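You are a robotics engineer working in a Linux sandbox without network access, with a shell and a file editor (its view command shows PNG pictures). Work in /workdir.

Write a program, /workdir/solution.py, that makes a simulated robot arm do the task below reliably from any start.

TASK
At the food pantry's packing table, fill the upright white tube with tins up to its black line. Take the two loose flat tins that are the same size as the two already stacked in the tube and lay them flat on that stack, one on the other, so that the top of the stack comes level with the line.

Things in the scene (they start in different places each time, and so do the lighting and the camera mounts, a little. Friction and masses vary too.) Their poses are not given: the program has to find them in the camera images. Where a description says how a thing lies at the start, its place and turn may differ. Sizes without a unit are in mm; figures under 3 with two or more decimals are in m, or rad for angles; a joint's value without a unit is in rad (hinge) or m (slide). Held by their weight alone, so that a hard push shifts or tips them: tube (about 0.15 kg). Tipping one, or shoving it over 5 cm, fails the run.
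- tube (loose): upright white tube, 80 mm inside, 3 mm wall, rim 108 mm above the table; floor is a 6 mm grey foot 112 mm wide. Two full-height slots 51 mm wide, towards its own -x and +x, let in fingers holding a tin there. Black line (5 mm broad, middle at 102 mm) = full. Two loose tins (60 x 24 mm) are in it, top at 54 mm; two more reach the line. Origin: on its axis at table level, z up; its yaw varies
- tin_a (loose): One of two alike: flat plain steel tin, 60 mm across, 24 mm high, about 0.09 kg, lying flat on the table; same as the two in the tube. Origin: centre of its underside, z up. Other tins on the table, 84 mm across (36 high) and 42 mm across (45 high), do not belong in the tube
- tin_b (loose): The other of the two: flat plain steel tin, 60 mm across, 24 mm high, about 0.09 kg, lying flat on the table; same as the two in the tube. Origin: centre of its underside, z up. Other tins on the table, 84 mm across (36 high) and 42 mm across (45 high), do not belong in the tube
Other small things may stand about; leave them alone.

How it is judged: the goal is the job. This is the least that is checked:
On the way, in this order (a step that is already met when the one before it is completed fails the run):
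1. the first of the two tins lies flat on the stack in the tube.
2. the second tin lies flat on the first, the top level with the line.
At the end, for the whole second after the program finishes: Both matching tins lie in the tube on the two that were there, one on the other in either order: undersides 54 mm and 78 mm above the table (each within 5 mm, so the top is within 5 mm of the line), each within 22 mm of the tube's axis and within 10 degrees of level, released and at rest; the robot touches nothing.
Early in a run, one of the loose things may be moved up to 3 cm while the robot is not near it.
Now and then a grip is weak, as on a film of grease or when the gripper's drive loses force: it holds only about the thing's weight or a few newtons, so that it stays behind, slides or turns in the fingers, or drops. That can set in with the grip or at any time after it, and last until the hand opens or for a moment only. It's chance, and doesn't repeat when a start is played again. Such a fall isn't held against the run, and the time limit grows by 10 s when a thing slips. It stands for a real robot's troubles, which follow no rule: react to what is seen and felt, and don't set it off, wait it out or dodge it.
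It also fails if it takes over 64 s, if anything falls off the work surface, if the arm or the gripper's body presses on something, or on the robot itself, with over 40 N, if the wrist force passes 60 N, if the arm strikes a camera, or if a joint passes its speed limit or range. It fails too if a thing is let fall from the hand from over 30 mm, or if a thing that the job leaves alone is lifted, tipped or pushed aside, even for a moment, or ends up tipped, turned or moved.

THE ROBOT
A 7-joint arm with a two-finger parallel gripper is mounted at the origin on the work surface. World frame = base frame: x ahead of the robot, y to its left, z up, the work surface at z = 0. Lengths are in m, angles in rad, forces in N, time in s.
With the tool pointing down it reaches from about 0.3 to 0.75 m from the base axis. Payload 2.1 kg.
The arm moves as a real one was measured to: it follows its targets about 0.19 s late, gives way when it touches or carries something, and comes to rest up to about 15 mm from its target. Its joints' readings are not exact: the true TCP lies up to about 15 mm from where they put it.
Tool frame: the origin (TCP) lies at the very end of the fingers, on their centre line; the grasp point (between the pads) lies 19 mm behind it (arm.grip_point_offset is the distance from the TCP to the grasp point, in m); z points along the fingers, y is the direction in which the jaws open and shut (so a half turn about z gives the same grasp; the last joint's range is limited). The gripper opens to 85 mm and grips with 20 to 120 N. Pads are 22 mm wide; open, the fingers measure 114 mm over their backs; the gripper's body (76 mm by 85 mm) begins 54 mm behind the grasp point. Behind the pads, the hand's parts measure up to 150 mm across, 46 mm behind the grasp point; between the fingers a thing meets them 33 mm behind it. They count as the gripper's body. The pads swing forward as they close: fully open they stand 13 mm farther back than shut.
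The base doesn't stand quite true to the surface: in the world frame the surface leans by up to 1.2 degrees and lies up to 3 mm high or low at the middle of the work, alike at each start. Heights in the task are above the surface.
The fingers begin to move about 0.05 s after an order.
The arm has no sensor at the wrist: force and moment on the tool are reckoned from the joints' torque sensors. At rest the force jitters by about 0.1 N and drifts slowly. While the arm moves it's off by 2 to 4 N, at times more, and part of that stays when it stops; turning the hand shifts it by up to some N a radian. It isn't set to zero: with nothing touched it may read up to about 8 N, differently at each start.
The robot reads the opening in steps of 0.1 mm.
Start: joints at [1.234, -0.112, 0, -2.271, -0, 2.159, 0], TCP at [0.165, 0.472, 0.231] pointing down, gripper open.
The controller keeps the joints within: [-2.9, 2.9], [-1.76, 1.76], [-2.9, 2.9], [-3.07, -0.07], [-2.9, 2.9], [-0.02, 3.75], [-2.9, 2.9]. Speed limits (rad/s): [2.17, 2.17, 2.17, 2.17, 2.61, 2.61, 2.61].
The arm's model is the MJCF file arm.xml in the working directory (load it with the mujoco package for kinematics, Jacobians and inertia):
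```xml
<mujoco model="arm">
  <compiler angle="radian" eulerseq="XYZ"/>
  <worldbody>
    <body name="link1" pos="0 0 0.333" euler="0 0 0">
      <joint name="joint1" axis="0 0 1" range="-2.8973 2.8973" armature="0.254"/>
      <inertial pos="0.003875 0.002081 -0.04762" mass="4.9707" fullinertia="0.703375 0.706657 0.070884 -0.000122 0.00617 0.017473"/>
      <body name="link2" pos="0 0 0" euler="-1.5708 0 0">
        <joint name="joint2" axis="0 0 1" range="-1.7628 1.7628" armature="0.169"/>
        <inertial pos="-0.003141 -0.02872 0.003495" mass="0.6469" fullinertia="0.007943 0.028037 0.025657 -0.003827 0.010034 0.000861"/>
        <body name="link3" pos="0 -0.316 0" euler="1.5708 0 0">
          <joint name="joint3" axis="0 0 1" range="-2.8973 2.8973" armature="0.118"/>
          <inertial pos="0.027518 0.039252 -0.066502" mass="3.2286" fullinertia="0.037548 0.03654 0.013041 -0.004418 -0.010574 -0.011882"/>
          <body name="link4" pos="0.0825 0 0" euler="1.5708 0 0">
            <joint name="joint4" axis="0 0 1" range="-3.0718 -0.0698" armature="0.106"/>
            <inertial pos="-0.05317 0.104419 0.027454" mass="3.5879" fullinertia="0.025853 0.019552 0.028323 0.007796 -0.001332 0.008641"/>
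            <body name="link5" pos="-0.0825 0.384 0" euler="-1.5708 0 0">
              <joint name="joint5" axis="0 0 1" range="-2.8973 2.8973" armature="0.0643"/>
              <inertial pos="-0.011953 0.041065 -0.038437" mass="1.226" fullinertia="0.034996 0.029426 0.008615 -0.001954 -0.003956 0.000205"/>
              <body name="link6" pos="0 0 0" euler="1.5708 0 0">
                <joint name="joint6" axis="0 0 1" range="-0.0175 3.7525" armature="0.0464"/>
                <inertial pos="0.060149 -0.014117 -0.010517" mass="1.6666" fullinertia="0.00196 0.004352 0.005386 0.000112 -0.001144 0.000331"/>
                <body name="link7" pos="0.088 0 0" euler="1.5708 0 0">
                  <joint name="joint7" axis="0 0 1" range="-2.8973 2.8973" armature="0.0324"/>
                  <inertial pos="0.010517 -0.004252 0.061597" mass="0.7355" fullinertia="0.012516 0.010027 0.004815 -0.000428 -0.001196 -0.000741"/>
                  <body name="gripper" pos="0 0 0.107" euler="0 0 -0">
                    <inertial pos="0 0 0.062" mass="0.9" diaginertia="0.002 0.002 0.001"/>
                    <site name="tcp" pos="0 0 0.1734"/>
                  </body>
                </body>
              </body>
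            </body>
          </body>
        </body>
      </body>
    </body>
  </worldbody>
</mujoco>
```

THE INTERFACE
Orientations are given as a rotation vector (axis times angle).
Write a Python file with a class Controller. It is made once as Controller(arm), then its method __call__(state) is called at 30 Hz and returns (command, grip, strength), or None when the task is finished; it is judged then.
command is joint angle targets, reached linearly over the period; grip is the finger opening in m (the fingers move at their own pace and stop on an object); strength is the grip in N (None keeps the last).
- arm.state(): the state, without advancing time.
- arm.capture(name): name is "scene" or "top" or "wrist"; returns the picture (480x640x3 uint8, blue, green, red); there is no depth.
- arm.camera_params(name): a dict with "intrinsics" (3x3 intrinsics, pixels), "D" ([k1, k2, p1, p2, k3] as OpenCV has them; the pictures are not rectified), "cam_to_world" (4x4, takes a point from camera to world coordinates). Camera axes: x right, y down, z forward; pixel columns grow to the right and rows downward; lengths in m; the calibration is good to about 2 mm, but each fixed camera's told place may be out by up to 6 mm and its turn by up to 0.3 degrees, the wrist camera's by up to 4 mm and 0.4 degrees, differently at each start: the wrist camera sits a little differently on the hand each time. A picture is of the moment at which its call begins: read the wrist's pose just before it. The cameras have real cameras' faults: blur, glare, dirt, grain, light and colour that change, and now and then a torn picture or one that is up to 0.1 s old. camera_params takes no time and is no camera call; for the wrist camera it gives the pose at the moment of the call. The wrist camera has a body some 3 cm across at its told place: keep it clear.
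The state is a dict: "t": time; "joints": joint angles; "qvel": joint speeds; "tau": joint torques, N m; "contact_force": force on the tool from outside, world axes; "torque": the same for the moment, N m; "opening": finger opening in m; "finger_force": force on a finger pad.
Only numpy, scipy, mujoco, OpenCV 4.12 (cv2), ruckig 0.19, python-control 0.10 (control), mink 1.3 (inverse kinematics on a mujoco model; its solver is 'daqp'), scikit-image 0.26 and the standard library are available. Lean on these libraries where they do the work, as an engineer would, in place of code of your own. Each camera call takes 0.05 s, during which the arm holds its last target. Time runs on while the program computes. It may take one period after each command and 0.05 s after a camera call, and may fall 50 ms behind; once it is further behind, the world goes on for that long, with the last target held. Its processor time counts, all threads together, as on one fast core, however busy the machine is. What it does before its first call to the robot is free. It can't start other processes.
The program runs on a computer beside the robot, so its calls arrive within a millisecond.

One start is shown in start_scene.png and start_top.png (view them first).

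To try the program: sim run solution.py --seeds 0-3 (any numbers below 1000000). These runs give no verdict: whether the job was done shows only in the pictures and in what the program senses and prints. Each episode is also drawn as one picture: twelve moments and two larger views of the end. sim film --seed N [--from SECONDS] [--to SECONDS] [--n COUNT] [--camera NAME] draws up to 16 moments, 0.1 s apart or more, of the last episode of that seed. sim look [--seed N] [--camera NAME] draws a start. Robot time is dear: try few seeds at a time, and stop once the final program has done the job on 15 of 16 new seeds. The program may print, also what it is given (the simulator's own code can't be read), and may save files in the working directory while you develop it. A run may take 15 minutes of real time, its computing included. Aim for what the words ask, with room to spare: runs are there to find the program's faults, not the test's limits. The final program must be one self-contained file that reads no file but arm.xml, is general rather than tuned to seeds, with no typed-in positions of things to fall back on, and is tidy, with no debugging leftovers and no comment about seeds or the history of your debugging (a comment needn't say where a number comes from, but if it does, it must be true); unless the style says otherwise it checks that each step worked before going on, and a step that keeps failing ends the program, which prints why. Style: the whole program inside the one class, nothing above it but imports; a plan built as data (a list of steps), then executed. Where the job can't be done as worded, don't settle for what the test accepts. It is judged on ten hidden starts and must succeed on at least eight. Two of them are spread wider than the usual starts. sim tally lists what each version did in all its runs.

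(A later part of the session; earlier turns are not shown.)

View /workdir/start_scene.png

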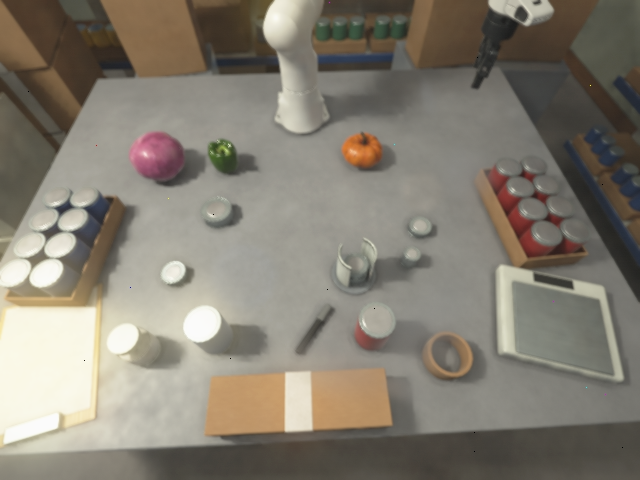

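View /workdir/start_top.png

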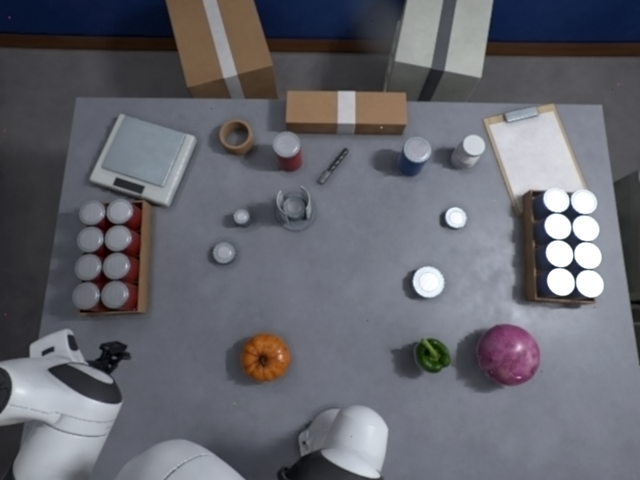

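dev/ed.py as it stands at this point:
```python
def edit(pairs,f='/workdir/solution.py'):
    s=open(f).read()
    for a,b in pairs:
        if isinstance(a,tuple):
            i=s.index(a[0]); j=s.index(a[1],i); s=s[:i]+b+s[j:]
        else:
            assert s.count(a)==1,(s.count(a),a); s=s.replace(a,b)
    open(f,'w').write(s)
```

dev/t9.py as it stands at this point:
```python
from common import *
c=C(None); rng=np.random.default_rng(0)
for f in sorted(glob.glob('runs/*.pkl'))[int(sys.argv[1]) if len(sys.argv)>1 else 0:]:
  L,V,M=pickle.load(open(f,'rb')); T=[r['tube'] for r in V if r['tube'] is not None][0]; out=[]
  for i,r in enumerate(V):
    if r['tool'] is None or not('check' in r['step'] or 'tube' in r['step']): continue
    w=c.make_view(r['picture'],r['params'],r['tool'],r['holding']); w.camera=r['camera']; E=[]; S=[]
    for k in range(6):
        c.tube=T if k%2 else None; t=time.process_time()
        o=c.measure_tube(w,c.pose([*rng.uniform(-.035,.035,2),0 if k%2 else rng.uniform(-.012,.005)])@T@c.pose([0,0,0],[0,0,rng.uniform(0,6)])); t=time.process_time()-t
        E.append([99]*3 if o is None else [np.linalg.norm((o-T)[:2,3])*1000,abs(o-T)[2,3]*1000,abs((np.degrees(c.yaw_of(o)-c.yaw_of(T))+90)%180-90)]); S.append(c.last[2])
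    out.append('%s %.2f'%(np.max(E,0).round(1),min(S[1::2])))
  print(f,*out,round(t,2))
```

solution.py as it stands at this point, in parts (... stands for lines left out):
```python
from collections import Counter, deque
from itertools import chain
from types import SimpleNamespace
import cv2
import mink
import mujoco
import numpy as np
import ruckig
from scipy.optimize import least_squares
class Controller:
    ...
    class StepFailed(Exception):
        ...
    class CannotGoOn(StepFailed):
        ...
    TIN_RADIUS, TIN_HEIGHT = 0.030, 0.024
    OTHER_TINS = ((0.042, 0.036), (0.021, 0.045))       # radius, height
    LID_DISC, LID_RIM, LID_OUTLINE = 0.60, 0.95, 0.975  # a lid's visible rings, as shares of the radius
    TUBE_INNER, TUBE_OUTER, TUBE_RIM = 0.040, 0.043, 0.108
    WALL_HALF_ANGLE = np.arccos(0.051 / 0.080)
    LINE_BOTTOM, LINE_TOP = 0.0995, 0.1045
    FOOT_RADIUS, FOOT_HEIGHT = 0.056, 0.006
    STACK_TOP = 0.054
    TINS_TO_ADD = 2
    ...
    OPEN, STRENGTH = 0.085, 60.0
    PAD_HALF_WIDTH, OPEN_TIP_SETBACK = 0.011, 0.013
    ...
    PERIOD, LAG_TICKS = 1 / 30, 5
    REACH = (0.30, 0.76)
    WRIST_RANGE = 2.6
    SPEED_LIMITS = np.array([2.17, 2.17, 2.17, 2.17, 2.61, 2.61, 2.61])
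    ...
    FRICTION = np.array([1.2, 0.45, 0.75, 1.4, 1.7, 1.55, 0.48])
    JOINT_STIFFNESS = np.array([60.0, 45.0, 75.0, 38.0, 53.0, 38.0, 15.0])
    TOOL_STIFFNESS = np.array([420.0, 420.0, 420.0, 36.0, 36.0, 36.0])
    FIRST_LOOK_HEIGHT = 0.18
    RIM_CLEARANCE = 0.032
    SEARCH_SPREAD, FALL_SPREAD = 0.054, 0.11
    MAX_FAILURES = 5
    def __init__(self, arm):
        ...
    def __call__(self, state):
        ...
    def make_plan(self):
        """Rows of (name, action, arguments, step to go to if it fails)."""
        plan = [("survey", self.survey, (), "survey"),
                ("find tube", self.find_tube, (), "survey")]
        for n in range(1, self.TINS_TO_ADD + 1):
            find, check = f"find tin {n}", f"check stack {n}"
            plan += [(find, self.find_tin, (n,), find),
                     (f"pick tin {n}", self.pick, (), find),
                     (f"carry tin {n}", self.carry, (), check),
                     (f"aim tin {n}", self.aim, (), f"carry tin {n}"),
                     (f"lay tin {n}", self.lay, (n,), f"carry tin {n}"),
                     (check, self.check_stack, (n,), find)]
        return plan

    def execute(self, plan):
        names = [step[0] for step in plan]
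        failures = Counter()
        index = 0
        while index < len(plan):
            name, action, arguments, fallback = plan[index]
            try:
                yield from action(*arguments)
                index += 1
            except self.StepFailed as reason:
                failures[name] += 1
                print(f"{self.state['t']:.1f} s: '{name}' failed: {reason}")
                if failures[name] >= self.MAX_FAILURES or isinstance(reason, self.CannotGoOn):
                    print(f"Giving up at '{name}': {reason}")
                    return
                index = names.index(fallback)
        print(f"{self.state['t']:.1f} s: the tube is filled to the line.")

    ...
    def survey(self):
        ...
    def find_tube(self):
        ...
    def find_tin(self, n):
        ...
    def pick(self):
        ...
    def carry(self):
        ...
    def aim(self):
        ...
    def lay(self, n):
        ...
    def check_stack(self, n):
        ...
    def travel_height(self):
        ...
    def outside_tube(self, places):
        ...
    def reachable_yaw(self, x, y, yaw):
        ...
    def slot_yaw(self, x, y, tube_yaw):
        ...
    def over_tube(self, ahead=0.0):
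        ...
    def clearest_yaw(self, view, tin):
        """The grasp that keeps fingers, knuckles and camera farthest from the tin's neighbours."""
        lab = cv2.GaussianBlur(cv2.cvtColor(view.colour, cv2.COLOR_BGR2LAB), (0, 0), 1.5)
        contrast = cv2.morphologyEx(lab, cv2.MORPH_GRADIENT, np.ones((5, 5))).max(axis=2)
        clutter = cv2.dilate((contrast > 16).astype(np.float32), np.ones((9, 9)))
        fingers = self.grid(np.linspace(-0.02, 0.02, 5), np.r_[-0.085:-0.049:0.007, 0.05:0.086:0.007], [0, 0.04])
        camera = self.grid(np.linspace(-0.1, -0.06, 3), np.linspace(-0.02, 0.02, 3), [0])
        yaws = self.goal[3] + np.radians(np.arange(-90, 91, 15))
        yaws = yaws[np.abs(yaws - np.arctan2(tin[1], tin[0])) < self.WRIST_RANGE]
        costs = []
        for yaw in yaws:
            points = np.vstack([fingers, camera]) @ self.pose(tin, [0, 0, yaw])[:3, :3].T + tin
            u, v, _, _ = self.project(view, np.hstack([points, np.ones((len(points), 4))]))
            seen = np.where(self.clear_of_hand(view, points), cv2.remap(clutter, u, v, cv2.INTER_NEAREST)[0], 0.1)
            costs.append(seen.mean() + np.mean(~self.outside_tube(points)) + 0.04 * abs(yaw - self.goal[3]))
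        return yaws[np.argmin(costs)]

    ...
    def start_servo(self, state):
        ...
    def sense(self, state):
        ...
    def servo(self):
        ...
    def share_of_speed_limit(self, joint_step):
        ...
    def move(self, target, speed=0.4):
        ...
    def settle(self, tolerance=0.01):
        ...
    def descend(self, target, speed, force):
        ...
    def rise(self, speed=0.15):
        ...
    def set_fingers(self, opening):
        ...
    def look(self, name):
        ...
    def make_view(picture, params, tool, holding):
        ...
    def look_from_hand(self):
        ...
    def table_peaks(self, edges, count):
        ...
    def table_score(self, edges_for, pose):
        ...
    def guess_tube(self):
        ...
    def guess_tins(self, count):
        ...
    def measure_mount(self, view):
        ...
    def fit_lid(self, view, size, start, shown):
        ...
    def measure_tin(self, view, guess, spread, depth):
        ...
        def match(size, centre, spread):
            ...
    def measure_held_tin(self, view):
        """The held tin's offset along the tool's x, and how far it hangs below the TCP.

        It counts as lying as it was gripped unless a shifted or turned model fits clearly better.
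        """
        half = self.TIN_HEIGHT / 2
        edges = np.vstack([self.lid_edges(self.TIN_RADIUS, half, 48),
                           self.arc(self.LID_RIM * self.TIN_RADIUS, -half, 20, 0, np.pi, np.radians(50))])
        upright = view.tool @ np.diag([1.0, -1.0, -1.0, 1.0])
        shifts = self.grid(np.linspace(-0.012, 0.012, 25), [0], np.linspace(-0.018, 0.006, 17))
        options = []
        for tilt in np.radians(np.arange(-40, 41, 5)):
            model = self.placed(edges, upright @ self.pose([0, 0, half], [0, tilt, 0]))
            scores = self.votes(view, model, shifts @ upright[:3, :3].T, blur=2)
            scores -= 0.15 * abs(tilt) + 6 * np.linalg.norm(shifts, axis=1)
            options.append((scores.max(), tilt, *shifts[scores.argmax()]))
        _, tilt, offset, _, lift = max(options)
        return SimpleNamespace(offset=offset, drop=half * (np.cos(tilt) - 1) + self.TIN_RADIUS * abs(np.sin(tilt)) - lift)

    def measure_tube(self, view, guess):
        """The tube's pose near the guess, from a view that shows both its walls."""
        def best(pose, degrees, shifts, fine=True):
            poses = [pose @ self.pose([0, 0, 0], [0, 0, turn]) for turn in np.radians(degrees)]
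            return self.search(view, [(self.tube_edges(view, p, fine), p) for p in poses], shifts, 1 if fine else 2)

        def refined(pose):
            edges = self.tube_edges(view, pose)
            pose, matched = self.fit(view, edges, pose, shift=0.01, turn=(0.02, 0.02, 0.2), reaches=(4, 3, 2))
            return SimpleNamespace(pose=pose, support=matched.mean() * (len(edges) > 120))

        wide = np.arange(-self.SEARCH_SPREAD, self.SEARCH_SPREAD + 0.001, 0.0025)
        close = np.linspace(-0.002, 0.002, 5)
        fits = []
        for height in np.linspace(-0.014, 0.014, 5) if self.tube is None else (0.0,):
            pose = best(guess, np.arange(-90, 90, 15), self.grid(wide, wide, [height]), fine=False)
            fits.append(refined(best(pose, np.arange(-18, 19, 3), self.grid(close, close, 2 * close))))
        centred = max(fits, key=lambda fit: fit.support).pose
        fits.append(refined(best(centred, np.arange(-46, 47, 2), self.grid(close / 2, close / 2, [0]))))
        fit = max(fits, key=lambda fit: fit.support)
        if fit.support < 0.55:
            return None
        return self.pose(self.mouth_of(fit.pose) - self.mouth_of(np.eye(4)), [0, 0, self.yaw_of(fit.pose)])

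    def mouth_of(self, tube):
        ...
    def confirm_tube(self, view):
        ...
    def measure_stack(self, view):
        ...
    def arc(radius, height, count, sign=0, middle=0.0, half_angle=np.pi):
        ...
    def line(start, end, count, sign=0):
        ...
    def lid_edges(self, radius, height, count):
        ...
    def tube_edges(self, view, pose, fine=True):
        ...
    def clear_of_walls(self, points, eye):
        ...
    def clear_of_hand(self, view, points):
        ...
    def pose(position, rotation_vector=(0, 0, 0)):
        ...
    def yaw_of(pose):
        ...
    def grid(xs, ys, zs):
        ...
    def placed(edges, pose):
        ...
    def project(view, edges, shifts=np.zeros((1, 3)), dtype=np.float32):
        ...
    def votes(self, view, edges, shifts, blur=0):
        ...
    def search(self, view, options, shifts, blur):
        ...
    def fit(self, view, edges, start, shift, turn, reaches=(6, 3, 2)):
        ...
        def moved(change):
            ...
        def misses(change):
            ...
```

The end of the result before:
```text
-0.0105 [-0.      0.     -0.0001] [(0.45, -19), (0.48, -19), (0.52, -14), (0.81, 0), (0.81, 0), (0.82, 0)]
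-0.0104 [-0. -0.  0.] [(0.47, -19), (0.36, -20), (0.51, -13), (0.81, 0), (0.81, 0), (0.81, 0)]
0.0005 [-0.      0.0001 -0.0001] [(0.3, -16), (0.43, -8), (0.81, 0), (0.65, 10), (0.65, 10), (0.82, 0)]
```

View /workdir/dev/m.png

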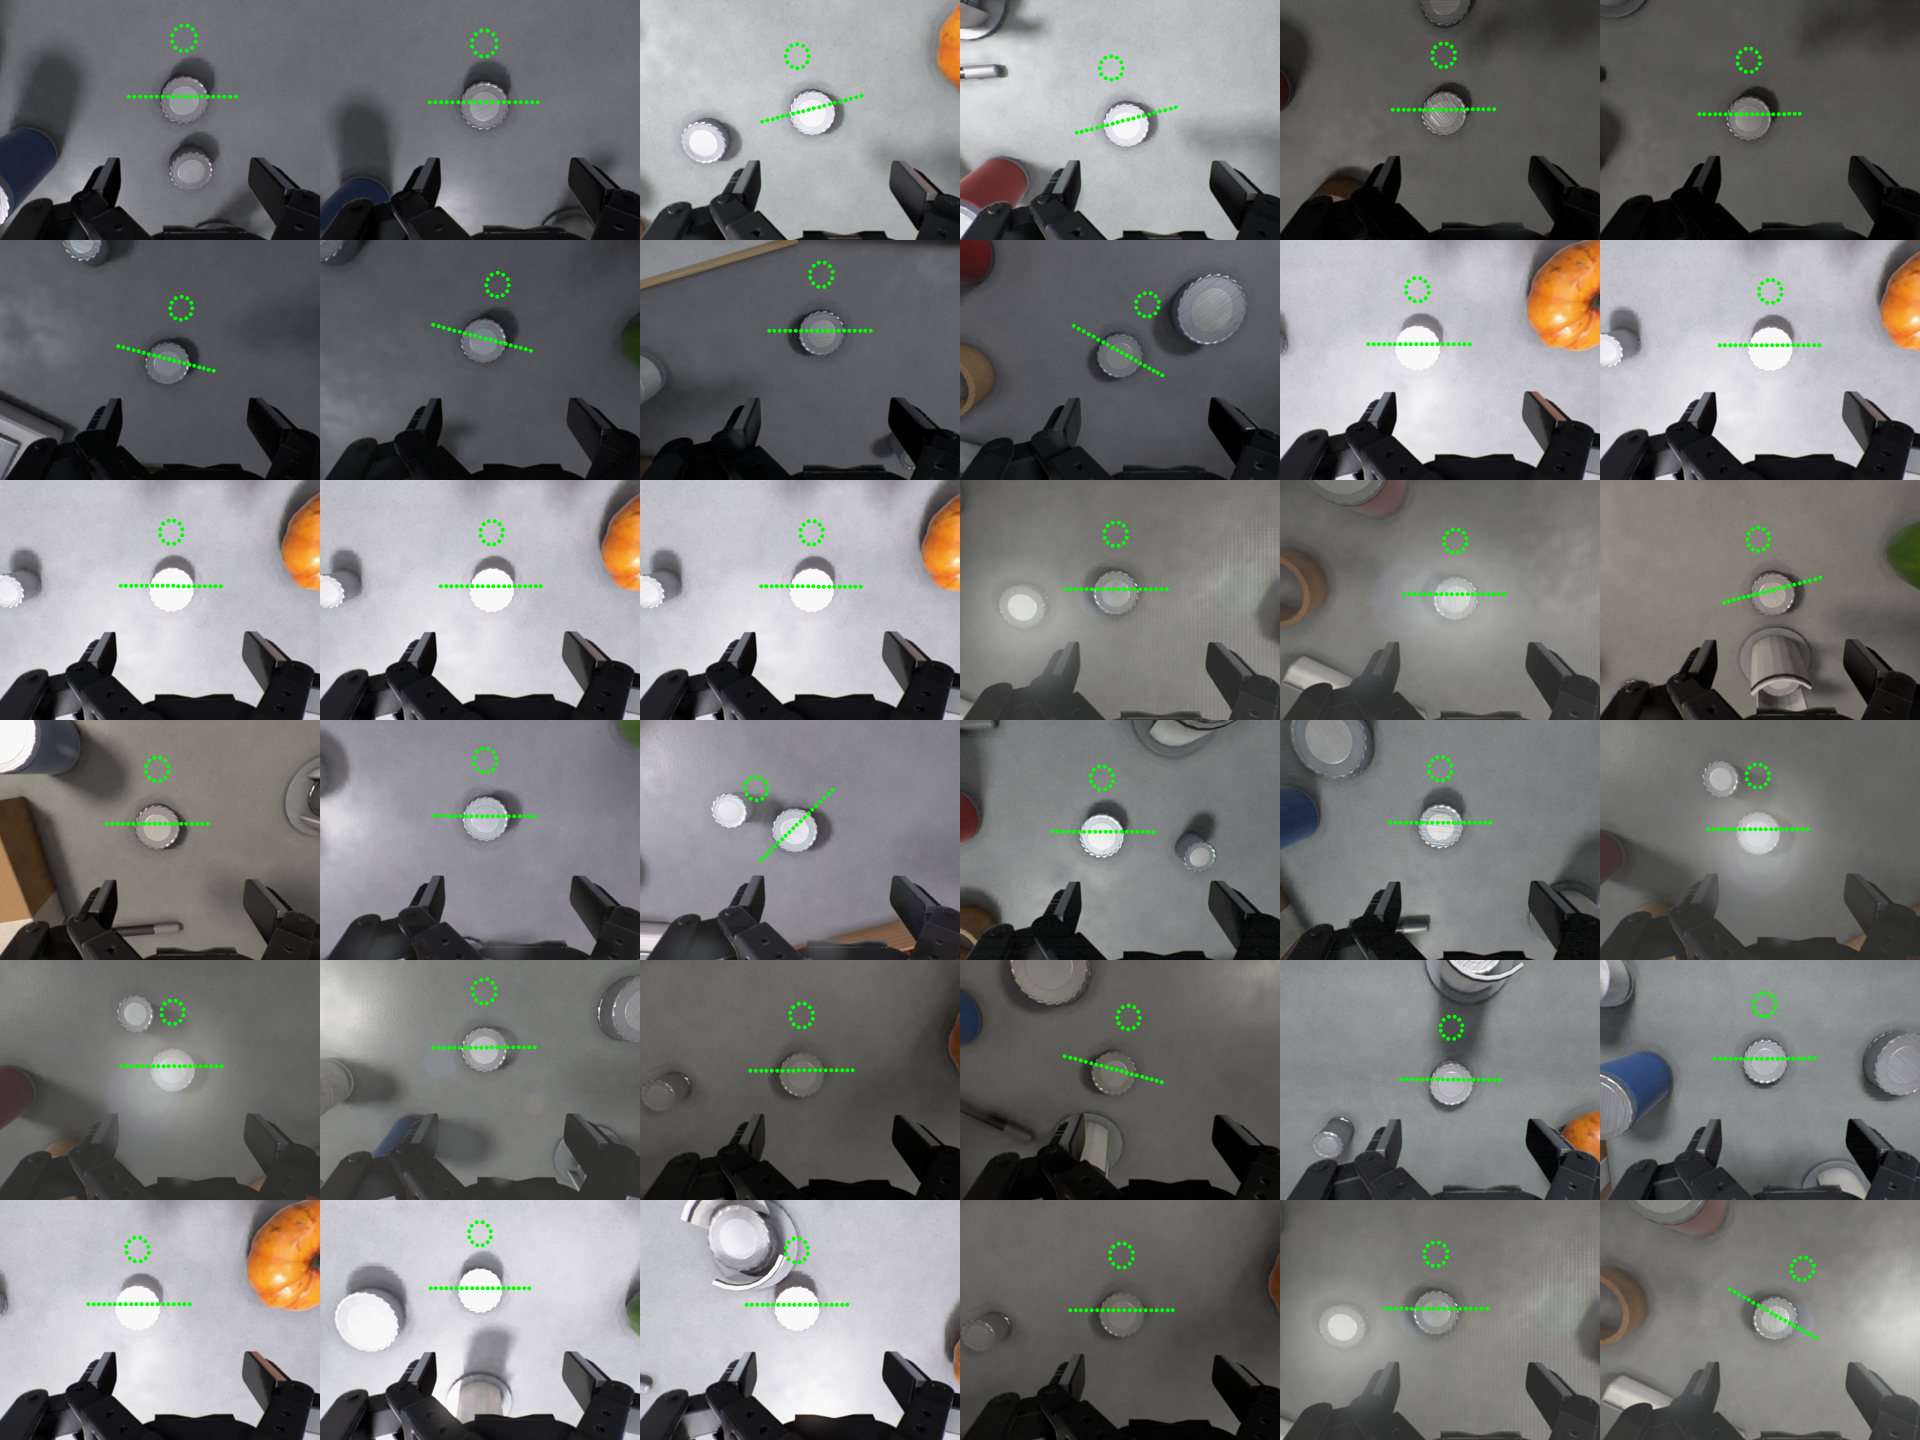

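```bash
cd /workdir; cat > dev/e10.py <<'E'
from ed import edit
edit([
(("        fits = []\n        for height in np.linspace(-0.014","        if fit.support < 0.55"),'''        # The parallel edges of rim and line give false fits nearby, so several starts compete.
        starts = [best(guess, np.arange(-90, 90, 15), self.grid(wide, wide, [height]), fine=False)
                  for height in (-0.01, 0.0, 0.01)]
        fit = winner([best(pose, np.arange(-18, 19, 3), self.grid(close, close, 2 * close)) for pose in starts])
        sight = view.camera[:3, 3] - self.mouth_of(fit.pose)
        fit = winner([best(fit.pose, np.arange(-9, 10, 3), self.grid(close, close, [0]) + sight * height / sight[2])
                      for height in (-0.01, -0.005, 0.005, 0.01)], fit)
        fit = winner([best(fit.pose, np.arange(-46, 47, 2), self.grid(close / 2, close / 2, [0]))], fit)
'''),
('''        wide = np.arange(-self.SEARCH_SPREAD''','''        def winner(starts, *earlier):
            return max([*earlier, *map(refined, starts)], key=lambda fit: fit.support)

        wide = np.arange(-self.SEARCH_SPREAD'''),
("(contrast > 16)","(contrast > max(10, 3 * np.median(contrast)))"),
('''        return SimpleNamespace(offset=offset, drop=half * (np.cos(tilt) - 1) + self.TIN_RADIUS * abs(np.sin(tilt)) - lift)
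''','''        sag = half * (np.cos(tilt) - 1) + self.TIN_RADIUS * abs(np.sin(tilt))
        return SimpleNamespace(offset=offset, drop=sag - lift)
'''),
('''        """Rows of (name''','''        """Rows of (name'''),
('''    def execute(self, plan):
''','''    def execute(self, plan):
        """Run the steps in order; a step that keeps failing ends the program."""
'''),
])
E
cd dev; python e10.py; cd ..; python dev/t9.py; awk 'length>120' solution.py; sed -n 315,510p solution.py
```

```text
runs/r000.pkl [0.4 1.  0. ] 0.84 [0.6 0.8 0.2] 0.84 [0.6 1.  0.3] 0.85 0.71
runs/r001.pkl [0.2 0.4 0.1] 0.77 [0.2 1.  0.1] 0.78 [0.7 1.4 0.2] 0.74 0.83
runs/r002.pkl [0.  0.1 0.1] 0.80 [0.5 0.2 0.2] 0.85 [0.5 0.4 0.2] 0.80 0.71
runs/r003.pkl [0.1 0.  0.1] 0.83 [0.1 0.3 0.1] 0.84 [0.2 0.2 0.1] 0.85 0.64
runs/r004.pkl [0.2 0.1 0. ] 0.83 [0.3 0.8 0.1] 0.85 [0.2 0.4 0.3] 0.84 0.59
runs/r005.pkl [0.1 0.1 0. ] 0.73 0.73
runs/r006.pkl [0.1 0.3 0. ] 0.85 [0.4 1.4 0.2] 0.81 [0.3 0.7 0.2] 0.87 0.73
runs/r007.pkl [0.3 0.8 0.1] 0.84 [0.3 1.  0.1] 0.84 [0.2 1.  0.1] 0.83 0.66
runs/r008.pkl [0.1 0.2 0.1] 0.83 [0.2 0.2 0. ] 0.82 [0.5 1.3 0.3] 0.79 0.75
runs/r009.pkl [0.6 1.7 0.1] 0.82 [0.3 0.1 0.1] 0.86 [0.3 0.2 0.2] 0.83 0.68
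runs/r010.pkl [0.2 0.6 0.1] 0.84 [0.8 0.9 0.3] 0.71 [0.4 0.9 0.3] 0.77 0.68
runs/r011.pkl [0.1 0.3 0.1] 0.82 [0.4 0.3 0. ] 0.84 [0.4 0.3 0.1] 0.80 0.56
runs/r012.pkl [0.1 0.2 0.1] 0.81 [0.2 0.5 0. ] 0.80 [1.9 0.2 0.1] 0.92 [0.2 0.5 0.1] 0.82 0.59
runs/r013.pkl [0.2 0.3 0.1] 0.73 [1.  1.8 0.3] 0.59 [1.1 2.4 0.4] 0.61 [0.9 1.7 0.1] 0.71 0.66
runs/r014.pkl [0.1 0.3 0.1] 0.83 [1.2 0.4 1. ] 0.86 [2.  0.8 1.2] 0.87 [0.8 0.3 1.1] 0.81 [0.3 0.3 1.1] 0.84 0.56
runs/r015.pkl [0.1 0.3 0.1] 0.88 [0.6 0.5 0.1] 0.88 [0.3 0.5 0.1] 0.83 0.42

    def servo(self):
        """Joint targets for the goal pose, with friction fed forward and a mild PI correction."""
        target = self.pose(self.goal[:3], [0, 0, self.goal[3]]) @ np.diag([1.0, -1.0, -1.0, 1.0])
        self.tool_task.set_target(mink.SE3.from_matrix(target))
        for _ in range(2):
            step = mink.solve_ik(self.wanted, [self.tool_task, self.elbow_task], 1.0, "daqp", 1e-6)
            self.wanted.integrate_inplace(step, 1.0)
        joints = self.wanted.q
        self.direction = np.clip(self.direction + (joints - self.history[-1]) / 0.002, -1, 1)
        self.history.append(joints)
        self.expected += 0.25 * (self.history[0] - self.expected)
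        error = self.expected - self.state["joints"]
        calm = 1 / (1 + (np.abs(joints - self.expected).max() / 0.04) ** 2)
        self.integral = np.clip(self.integral + 2.0 * calm * error * self.PERIOD, -0.04, 0.04)
        jacobian = self.wanted.get_frame_jacobian("tcp", "site")
        stiffness = np.diag(self.JOINT_STIFFNESS) + jacobian.T @ np.diag(self.TOOL_STIFFNESS) @ jacobian
        friction = 0.7 * np.linalg.solve(stiffness, self.FRICTION * self.direction)
        change = joints + friction + self.integral + 0.4 * error - self.command
        self.command += change / max(1.0, self.share_of_speed_limit(change) / 0.85)
        limits = self.model.jnt_range
        return np.clip(self.command, limits[:, 0] + 0.05, limits[:, 1] - 0.05)

    def share_of_speed_limit(self, joint_step):
        return np.max(np.abs(joint_step) / (self.SPEED_LIMITS * self.PERIOD))

    def move(self, target, speed=0.4):
        """Take the goal pose (x, y, z, yaw) along a straight line, slower where a joint would race."""
        target = np.array(target)
        target[:2] *= min(1.0, self.REACH[1] / np.linalg.norm(target[:2]))
        request = ruckig.InputParameter(4)
        request.synchronization = ruckig.Synchronization.Phase
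        request.current_position, request.target_position = list(self.goal), list(target)
        request.max_velocity = [speed, speed, speed, 1.3]
        request.max_acceleration = [1.0, 1.0, 1.0, 4.0]
        request.max_jerk = [6.0, 6.0, 6.0, 25.0]
        path = ruckig.Trajectory(4)
        ruckig.Ruckig(4).calculate(request, path)
        time, pace = 0.0, 1.0
        while time < path.duration:
            time = min(time + pace * self.PERIOD, path.duration)
            self.goal = np.array(path.at_time(time)[0])
            yield
            pace = min(1.0, pace * 0.6 / (self.share_of_speed_limit(self.history[-1] - self.history[-2]) + 1e-6))

    def settle(self, tolerance=0.01):
        """Wait, for a limited time, until the hand is at rest at the goal."""
        for tick in range(40):
            miss = np.linalg.norm(self.tool[:3, 3] - self.goal[:3])
            if tick >= self.LAG_TICKS and self.speed < 0.008 and miss < tolerance:
                return
            yield

    def descend(self, target, speed, force):
        """Go down, stopping on contact or if a held tin is lost. Tells whether there was contact."""
        unloaded, holding = np.mean(self.forces), self.holding
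        for _ in chain(self.move(target, speed), range(self.LAG_TICKS)):
            if holding and not self.holding:
                break
            if np.mean(self.forces) - unloaded > force:
                self.goal[2] = self.tool[2, 3]
                return True
            yield
        return False

    def rise(self, speed=0.15):
        if self.goal[2] < self.travel_height() - 0.002:
            yield from self.move([*self.goal[:2], self.travel_height(), self.goal[3]], speed)

    def set_fingers(self, opening):
        """Order an opening and wait until the fingers stand still."""
        if opening == self.grip:
            return
        self.grip, self.holding = opening, False
        readings = deque(maxlen=5)
        for tick in range(45):
            readings.append(self.state["opening"])
            if tick >= 8 and np.ptp(readings) < 0.0004:
                return
            yield

    # -------------------------------------------------------------- pictures

    def look(self, name):
        """A view from the median of three frames, which removes a torn or stale one."""
        first = self.arm.capture(name)
        self.sense(self.arm.state())
        params = self.arm.camera_params(name)
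        second, third = self.arm.capture(name), self.arm.capture(name)
        picture = np.maximum(np.minimum(first, second), np.minimum(np.maximum(first, second), third))
        return self.make_view(picture, params, self.tool if name == "wrist" else None, self.holding)

    @staticmethod
    def make_view(picture, params, tool, holding):
        """Undistorted picture with its gradient, in units of the grain."""
        intrinsics = np.array(params["intrinsics"])
        colour = cv2.undistort(picture, intrinsics, np.array(params["D"]))
        grey = cv2.GaussianBlur(cv2.cvtColor(colour, cv2.COLOR_BGR2GRAY).astype(np.float32), (0, 0), 0.7)
        gradient = np.dstack([cv2.Sobel(grey, -1, 1, 0), cv2.Sobel(grey, -1, 0, 1)]) / 8
        gradient /= max(2.5 * np.median(np.linalg.norm(gradient[::4, ::4], axis=2)), 1.0)
        burnt = (cv2.erode(grey, np.ones((5, 5))) > min(grey.max() - 12, 243)).astype(np.uint8)
        return SimpleNamespace(colour=colour, burnt=burnt, gradient=gradient, fields={}, intrinsics=intrinsics,
                               camera=np.array(params["cam_to_world"]), tool=tool, holding=holding)

    def look_from_hand(self):
        """A wrist view at rest, with the camera's place corrected by where it sees the open pads."""
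        yield from self.settle()
        view = self.look("wrist")
        if self.state["opening"] > self.OPEN - 0.002:
            error = self.measure_mount(view)
            if error is not None:
                self.mount_errors.append(error)
        if self.mount_errors:
            view.camera[:3, 3] += view.tool[:3, :3] @ np.median(self.mount_errors, axis=0)
        return view

    # ---------------------------------------------------------- measurements

    def table_peaks(self, edges, count):
        """The best places within reach for a model in both fixed cameras, with their scores."""
        step = 0.003
        xs, ys = np.arange(0.2, self.REACH[1], step), np.arange(-0.48, 0.48, step)
        places = self.grid(xs, ys, [0])
        distance = np.linalg.norm(places, axis=1)
        reachable = (distance > self.REACH[0]) & (distance < self.REACH[1])
        slack = cv2.getStructuringElement(cv2.MORPH_ELLIPSE, (7, 7))  # the cameras disagree by some mm
        total = np.zeros(len(places))
        for view in self.table_views:
            scores = np.zeros(len(places))
            scores[reachable] = self.votes(view, edges, places[reachable])
            total += cv2.dilate(scores.reshape(len(xs), -1), slack).ravel() + 0.02 * scores
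        peaks = []
        for _ in range(count):
            place = places[total.argmax()]
            doubt = 0.2 * sum(np.linalg.norm(place[:2] - other) < 0.03 for other in self.let_downs)
            peaks.append((place, total.max() / len(self.table_views) - doubt))
            total[np.linalg.norm(places - place, axis=1) < 0.055] = -1
        return peaks

    def table_score(self, edges_for, pose):
        """How well a model fits about a pose, averaged over the fixed cameras."""
        span = np.linspace(-0.012, 0.012, 9)
        return np.mean([self.votes(view, self.placed(edges_for(view), pose), self.grid(span, span, [0])).max()
                        for view in self.table_views])

    def guess_tube(self):
        outline = np.vstack([self.arc(self.FOOT_RADIUS, self.FOOT_HEIGHT, 20),
                             self.arc(self.TUBE_OUTER + 0.0015, self.TUBE_RIM, 16, 1),
                             self.arc(self.TUBE_INNER - 0.0015, self.TUBE_RIM, 16, -1),
                             self.arc(self.LID_DISC * self.TIN_RADIUS, self.STACK_TOP, 8, 1)])
        guesses = []
        for place, score in self.table_peaks(outline, 4):
            for yaw in np.radians(np.arange(0, 180, 15)):
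                pose = self.pose(place, [0, 0, yaw])
                walls = self.table_score(lambda view: self.tube_edges(view, pose, fine=False), pose)
                guesses.append((score + walls, *place[:2], yaw))
        return max(guesses)[1:]

    def guess_tins(self, count):
        """The places that look most like a matching tin and least like the other sizes."""
        guesses = []
        for place, score in self.table_peaks(self.lid_edges(self.TIN_RADIUS, self.TIN_HEIGHT, 20), 8):
            rival = max(self.table_score(lambda view: self.lid_edges(*size, 20), self.pose(place))
                        for size in self.OTHER_TINS)
            if score > 0.22 and self.outside_tube(place):
                guesses.append((score - 0.6 * max(rival, 0.35), *place[:2]))
        return [(x, y, self.SEARCH_SPREAD) for _, x, y in sorted(guesses, reverse=True)[:count]]

    def measure_mount(self, view):
        """How far the wrist camera sits from its told place, in the tool frame."""
        width, tip = self.PAD_HALF_WIDTH, -self.OPEN_TIP_SETBACK
        edges = []
        for side in (-1, 1):
            y = side * self.state["opening"] / 2
            edges += [self.line([-0.8 * width, y, tip], [0.7 * width, y, tip], 12, side),
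                      self.line([width, y, tip - 0.003], [width, y, tip - 0.024], 12, side)]
        edges, span = np.vstack(edges), np.linspace(-0.005, 0.005, 11)
        pose = self.search(view, [(edges, view.tool)], self.grid(span, span, span[::2]), blur=1)
        pose, matched = self.fit(view, edges, pose, shift=0.01, turn=(0, 0, 0))
        error = view.tool[:3, :3].T @ (view.tool[:3, 3] - pose[:3, 3])
        return error if matched.mean() > 0.75 and np.linalg.norm(error) < 0.009 else None

    def fit_lid(self, view, size, start, shown):
        """Pose of a level lid and the evidence for it, which is 0 if there is too little.

        The rim alone will do: a tin's underside has no disc, and glare can burn the disc out
        (the lid then looks a little larger).
        """
        edges = self.lid_edges(*size, 48)
        u, v, _, _ = self.project(view, self.placed(edges[edges[:, 6] != 0], start))
        if cv2.remap(view.burnt, u, v, cv2.INTER_NEAREST).mean() > 0.7:
            edges = self.arc(self.LID_OUTLINE * size[0], size[1], 48)
        visible = shown(self.placed(edges, start)[:, :3])
        if visible.mean() < 0.6:
            return start, 0.0
        edges = edges[visible]
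```

```bash
cd /workdir; sed -i 's/doubt = 0.2 \* sum/doubt = 0.12 * sum/' solution.py; sim run solution.py --seeds 100-107 | tee dev/a1.txt | grep -v drawn
cat > dev/ends.py <<'E'
import sys,glob,os,cv2,numpy as np
ims=[]
for s in range(int(sys.argv[1]),int(sys.argv[2])+1):
    im=cv2.imread(max(glob.glob(f'pics/film_*_{s}.png'),key=os.path.getmtime))
    a=np.vstack([im[0:225,0:300],im[450:675,900:1200]]); b=im[675:,150:500].copy(); cv2.putText(b,str(s),(5,30),0,1,(0,255,255),2); ims.append(np.hstack([a,b[:450]]))
while len(ims)%3: ims.append(ims[0]*0)
cv2.imwrite('dev/m.png',np.vstack([np.hstack(ims[i:i+3]) for i in range(0,len(ims),3)]))
E
python dev/ends.py 100 107
```

View /workdir/dev/m.png

```text
seed 100: ran (36.48 s, 1.32 s of it while the program computed)
  peaks (forces smoothed over 0.04 s; joint_speed as a share of its limit): {'wrist_N': 10.71, 'joint_speed': 0.54}
  printed:
    34.7 s: the tube is filled to the line.
seed 101: ran (34.37 s, 1.55 s of it while the program computed)
  peaks (forces smoothed over 0.04 s; joint_speed as a share of its limit): {'wrist_N': 11.31, 'joint_speed': 0.6}
  printed:
    32.7 s: the tube is filled to the line.
seed 102: ran (35.04 s, 1.59 s of it while the program computed)
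  peaks (forces smoothed over 0.04 s; joint_speed as a share of its limit): {'wrist_N': 12.66, 'joint_speed': 0.55}
  printed:
    33.4 s: the tube is filled to the line.
seed 103: ran (39.33 s, 1.28 s of it while the program computed)
  peaks (forces smoothed over 0.04 s; joint_speed as a share of its limit): {'wrist_N': 11.29, 'joint_speed': 0.62}
  printed:
    37.7 s: the tube is filled to the line.
seed 104: ran (35.69 s, 1.21 s of it while the program computed)
  peaks (forces smoothed over 0.04 s; joint_speed as a share of its limit): {'wrist_N': 12.81, 'joint_speed': 0.57}
  printed:
    33.9 s: the tube is filled to the line.
seed 105: ran (42.69 s, 1.71 s of it while the program computed)
  peaks (forces smoothed over 0.04 s; joint_speed as a share of its limit): {'wrist_N': 12.08, 'joint_speed': 0.54}
  printed:
    26.4 s: 'pick tin 2' failed: the tin slipped out on lifting
    40.9 s: the tube is filled to the line.
seed 106: ran (37.15 s, 1.5 s of it while the program computed)
  peaks (forces smoothed over 0.04 s; joint_speed as a share of its limit): {'wrist_N': 11.81, 'joint_speed': 0.6}
  printed:
    35.5 s: the tube is filled to the line.
seed 107: ran (37.84 s, 1.52 s of it while the program computed)
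  peaks (forces smoothed over 0.04 s; joint_speed as a share of its limit): {'wrist_N': 10.0, 'joint_speed': 0.62}
  printed:
    36.0 s: the tube is filled to the line.
8 run
```

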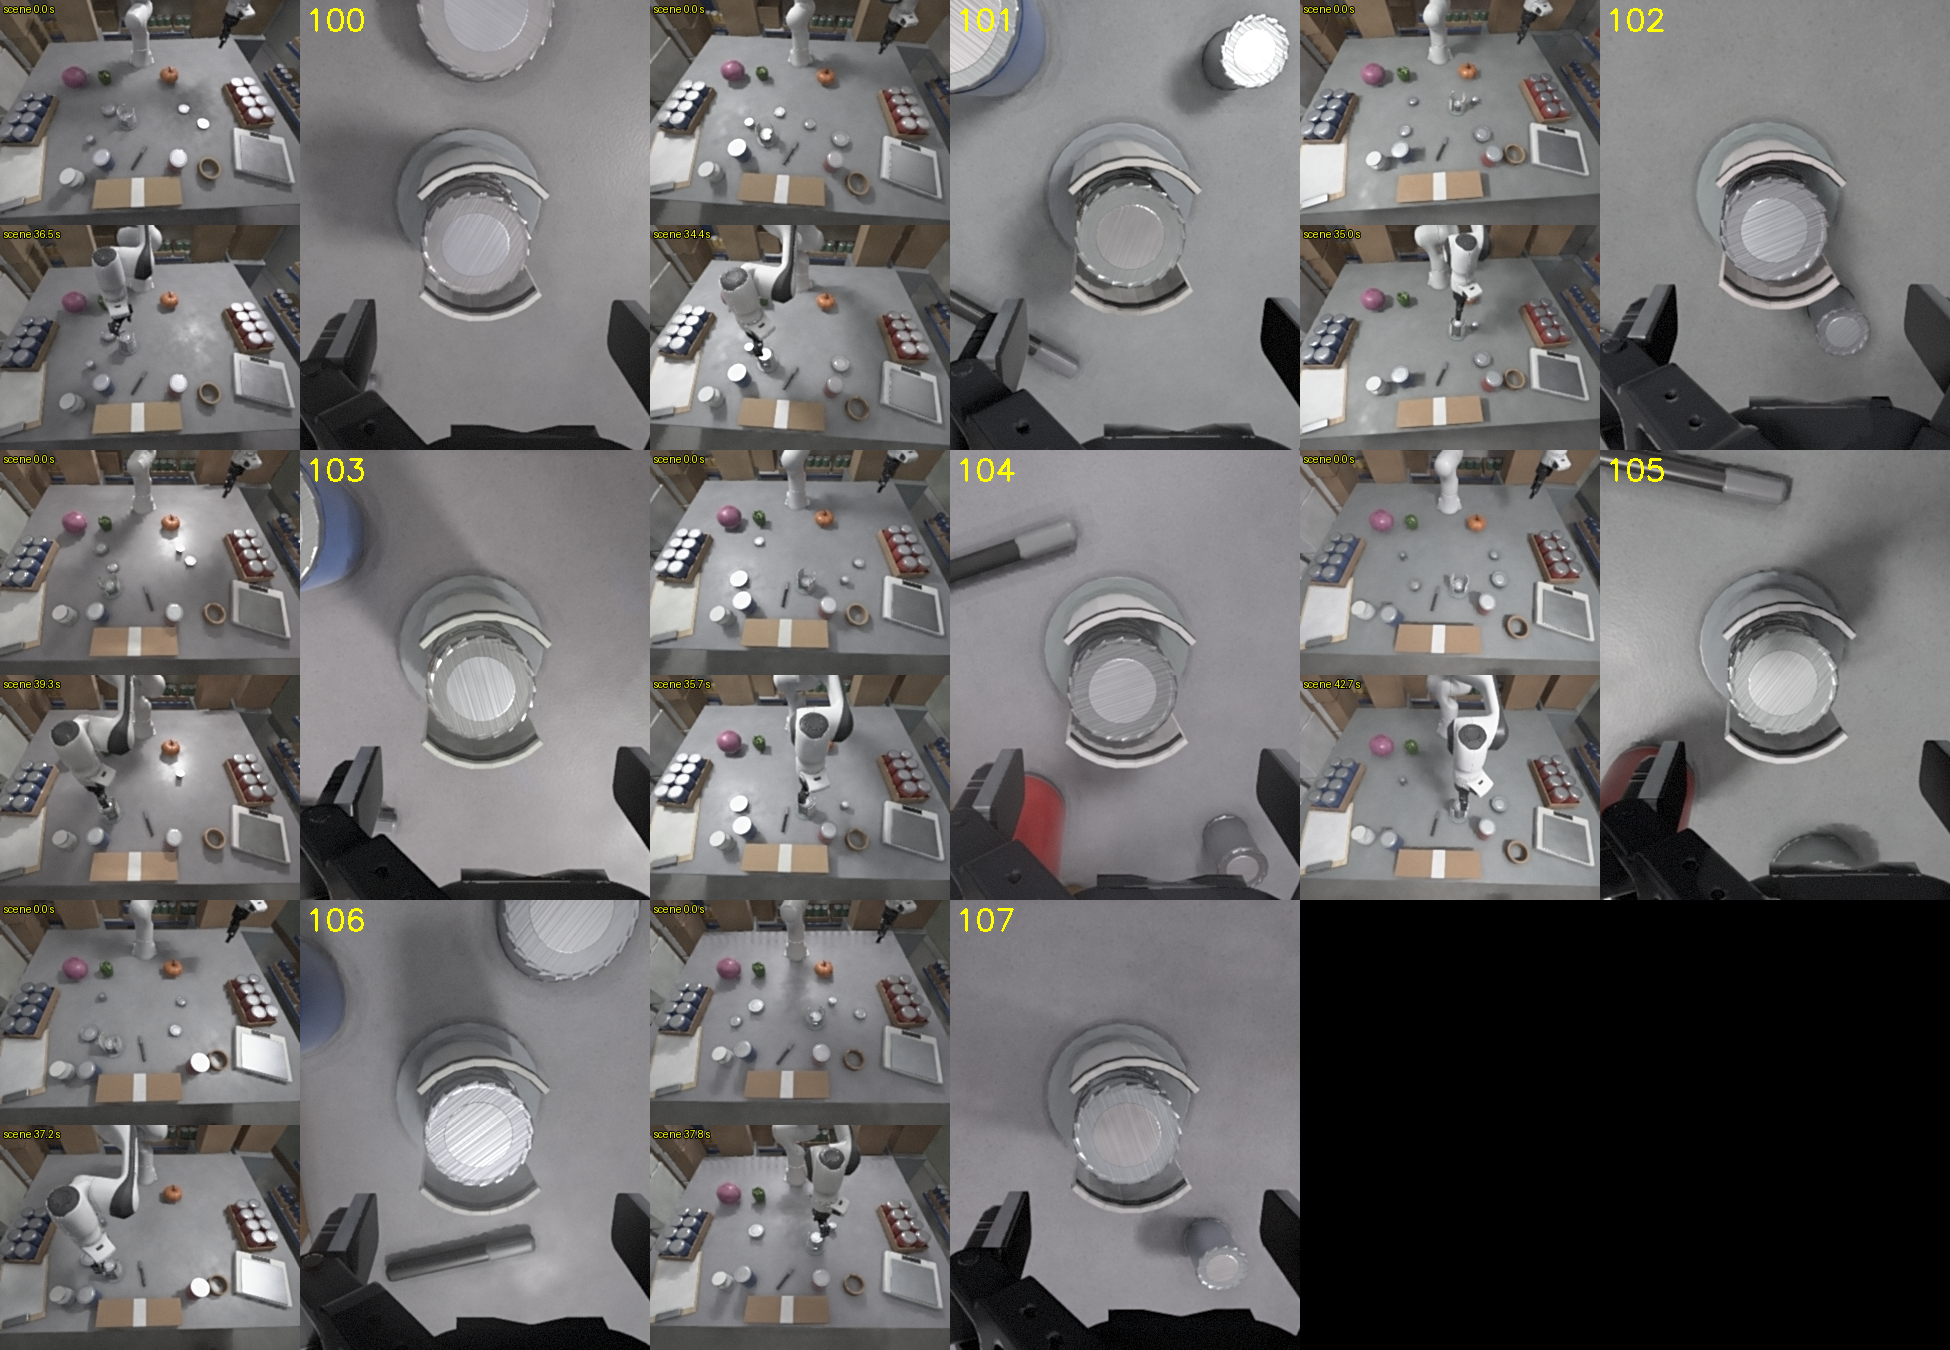

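```bash
cd /workdir; sim run solution.py --seeds 108-115 | grep -v drawn; python dev/ends.py 108 115; sim tally solution.py
```

View /workdir/dev/m.png

```text
seed 108: ran (33.97 s, 1.45 s of it while the program computed)
  peaks (forces smoothed over 0.04 s; joint_speed as a share of its limit): {'wrist_N': 9.86, 'joint_speed': 0.63}
  printed:
    32.2 s: the tube is filled to the line.
seed 109: ran (36.84 s, 1.49 s of it while the program computed)
  peaks (forces smoothed over 0.04 s; joint_speed as a share of its limit): {'wrist_N': 10.75, 'joint_speed': 0.55}
  printed:
    35.0 s: the tube is filled to the line.
seed 110: ran (35.51 s, 1.46 s of it while the program computed)
  peaks (forces smoothed over 0.04 s; joint_speed as a share of its limit): {'wrist_N': 11.0, 'joint_speed': 0.54}
  printed:
    33.7 s: the tube is filled to the line.
seed 111: ran (36.49 s, 1.44 s of it while the program computed)
  peaks (forces smoothed over 0.04 s; joint_speed as a share of its limit): {'wrist_N': 10.3, 'joint_speed': 0.64}
  printed:
    34.7 s: the tube is filled to the line.
seed 112: ran (35.17 s, 1.45 s of it while the program computed)
  peaks (forces smoothed over 0.04 s; joint_speed as a share of its limit): {'wrist_N': 11.52, 'joint_speed': 0.58}
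  printed:
    33.5 s: the tube is filled to the line.
seed 113: ran (35.48 s, 1.47 s of it while the program computed)
  peaks (forces smoothed over 0.04 s; joint_speed as a share of its limit): {'wrist_N': 10.78, 'joint_speed': 0.55}
  printed:
    33.7 s: the tube is filled to the line.
seed 114: ran (36.15 s, 1.6 s of it while the program computed)
  peaks (forces smoothed over 0.04 s; joint_speed as a share of its limit): {'wrist_N': 11.1, 'joint_speed': 0.59}
  printed:
    34.4 s: the tube is filled to the line.
seed 115: ran (35.6 s, 1.55 s of it while the program computed)
  peaks (forces smoothed over 0.04 s; joint_speed as a share of its limit): {'wrist_N': 10.7, 'joint_speed': 0.6}
  printed:
    33.8 s: the tube is filled to the line.
8 run
version 1, dev/probe0.py: 2 runs, on seeds 1-2; peak wrist force 0 N, highest fall 0 mm, largest shift of a thing to be left alone 0 mm
version 2, dev/probe1.py: 4 runs, on seeds 4-7; peak wrist force 3 N, highest fall 0 mm, largest shift of a thing to be left alone 0 mm
version 3, dev/probe2.py: 12 runs, on seeds 3,6,9-11,13-19; peak wrist force 0 N, highest fall 0 mm, largest shift of a thing to be left alone 0 mm
version 4, dev/logged.py: 1 runs, on seeds 3; peak wrist force 33 N, highest fall 0 mm, largest shift of a thing to be left alone 15 mm
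version 5, dev/logged.py: 4 runs, on seeds 20-23; peak wrist force 13 N, highest fall 0 mm, largest shift of a thing to be left alone 0 mm
version 6, dev/logged.py: 8 runs, on seeds 24-31; peak wrist force 13 N, highest fall 2 mm, largest shift of a thing to be left alone 1 mm
version 7, dev/faulty.py: 1 runs, on seeds 24; peak wrist force 13 N, highest fall 116 mm, largest shift of a thing to be left alone 0 mm
version 8, dev/faulty.py: 1 runs, on seeds 31; peak wrist force 12 N, highest fall 15 mm, largest shift of a thing to be left alone 3 mm
version 9, dev/faulty.py: 1 runs, on seeds 26; peak wrist force 10 N, highest fall 0 mm, largest shift of a thing to be left alone 0 mm
version 10, solution.py as it stands: 16 runs, on seeds 100-115; peak wrist force 13 N, highest fall 2 mm, largest shift of a thing to be left alone 0 mm
```

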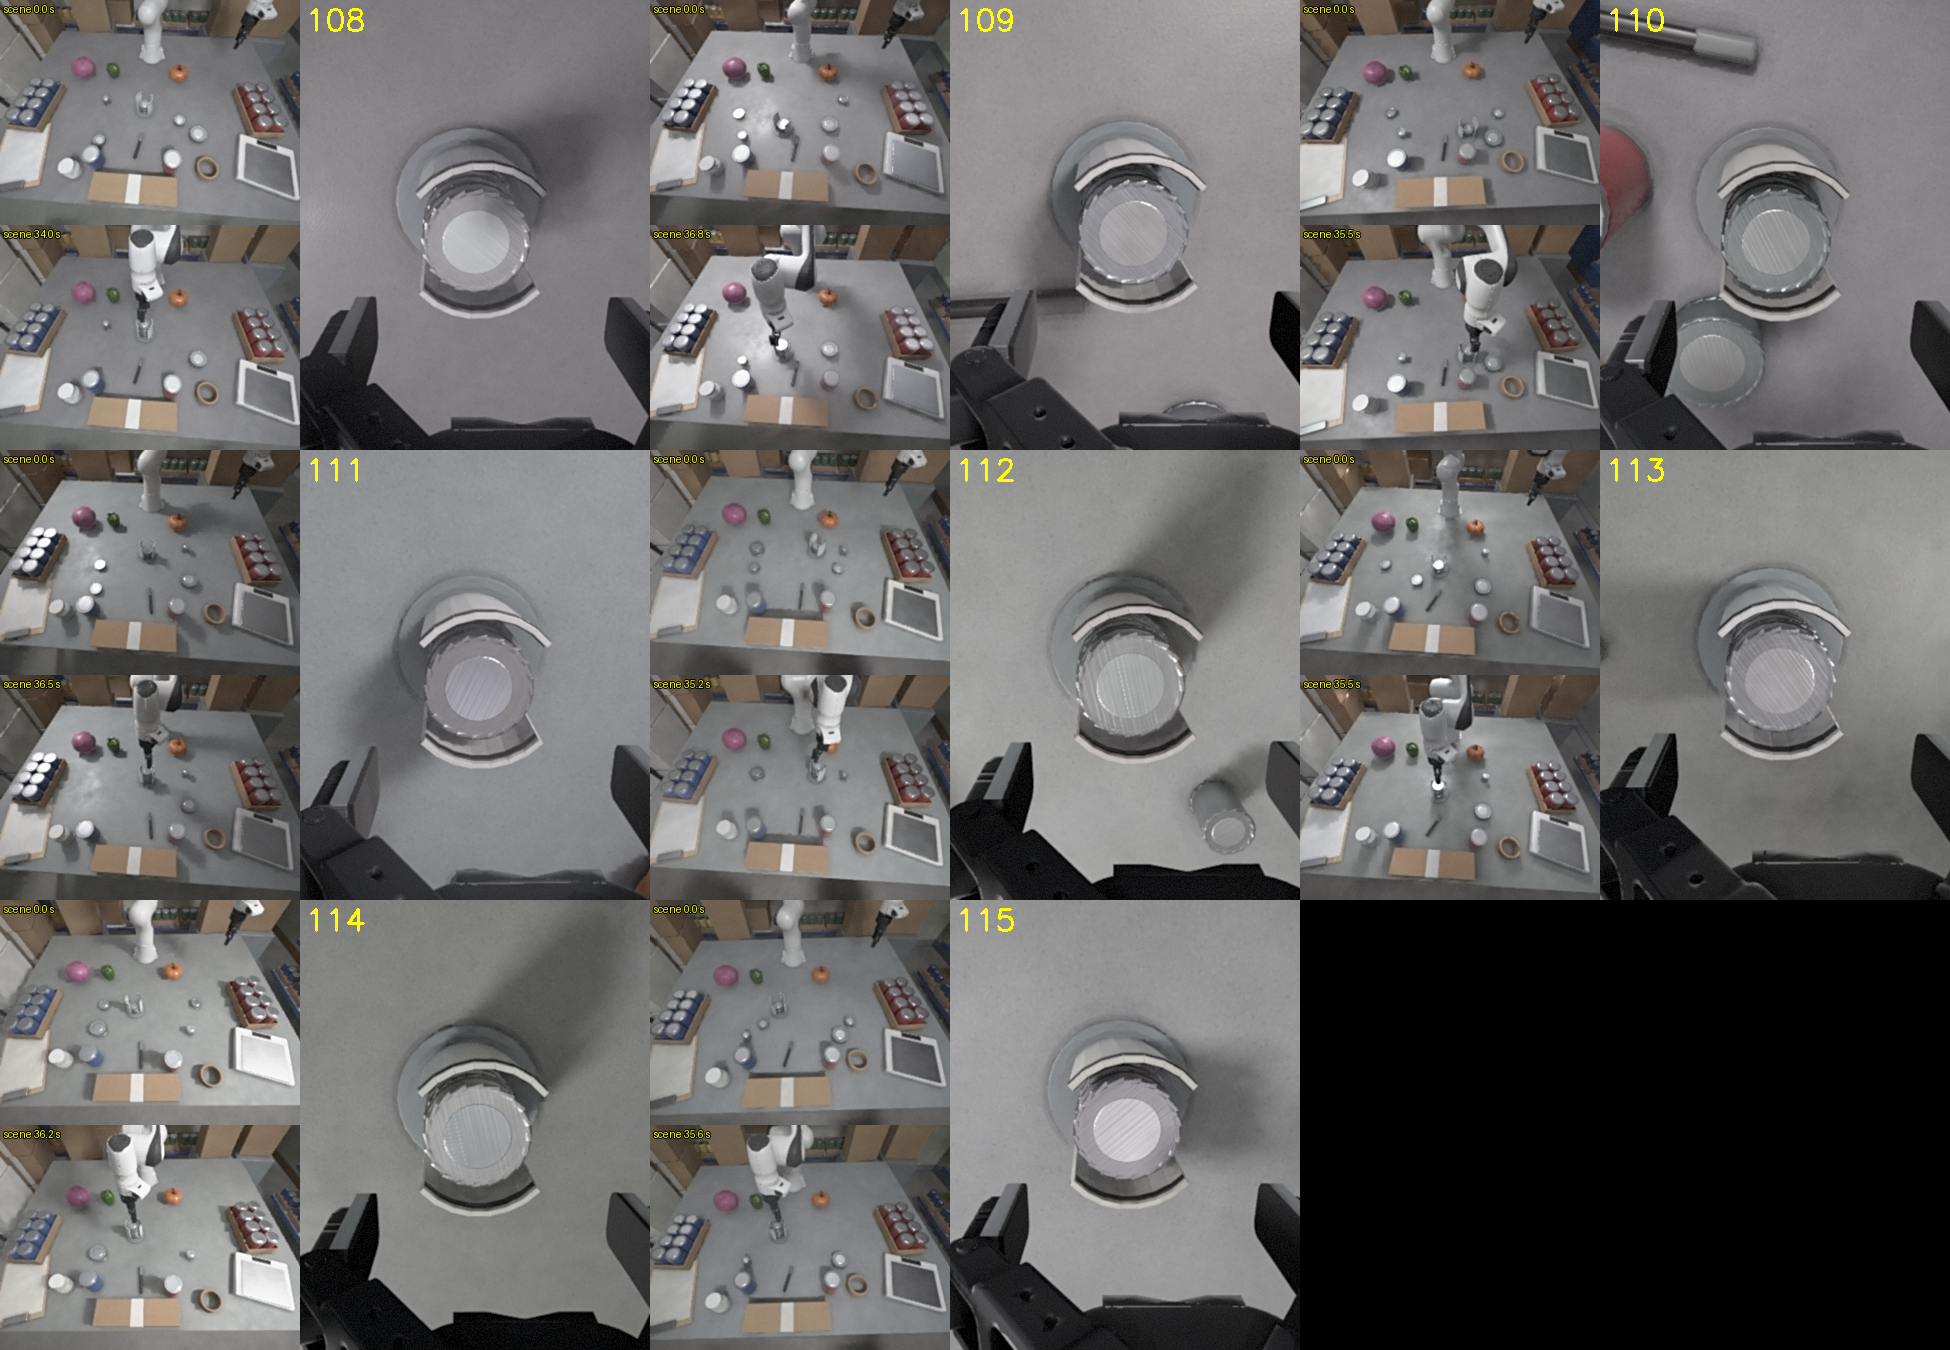

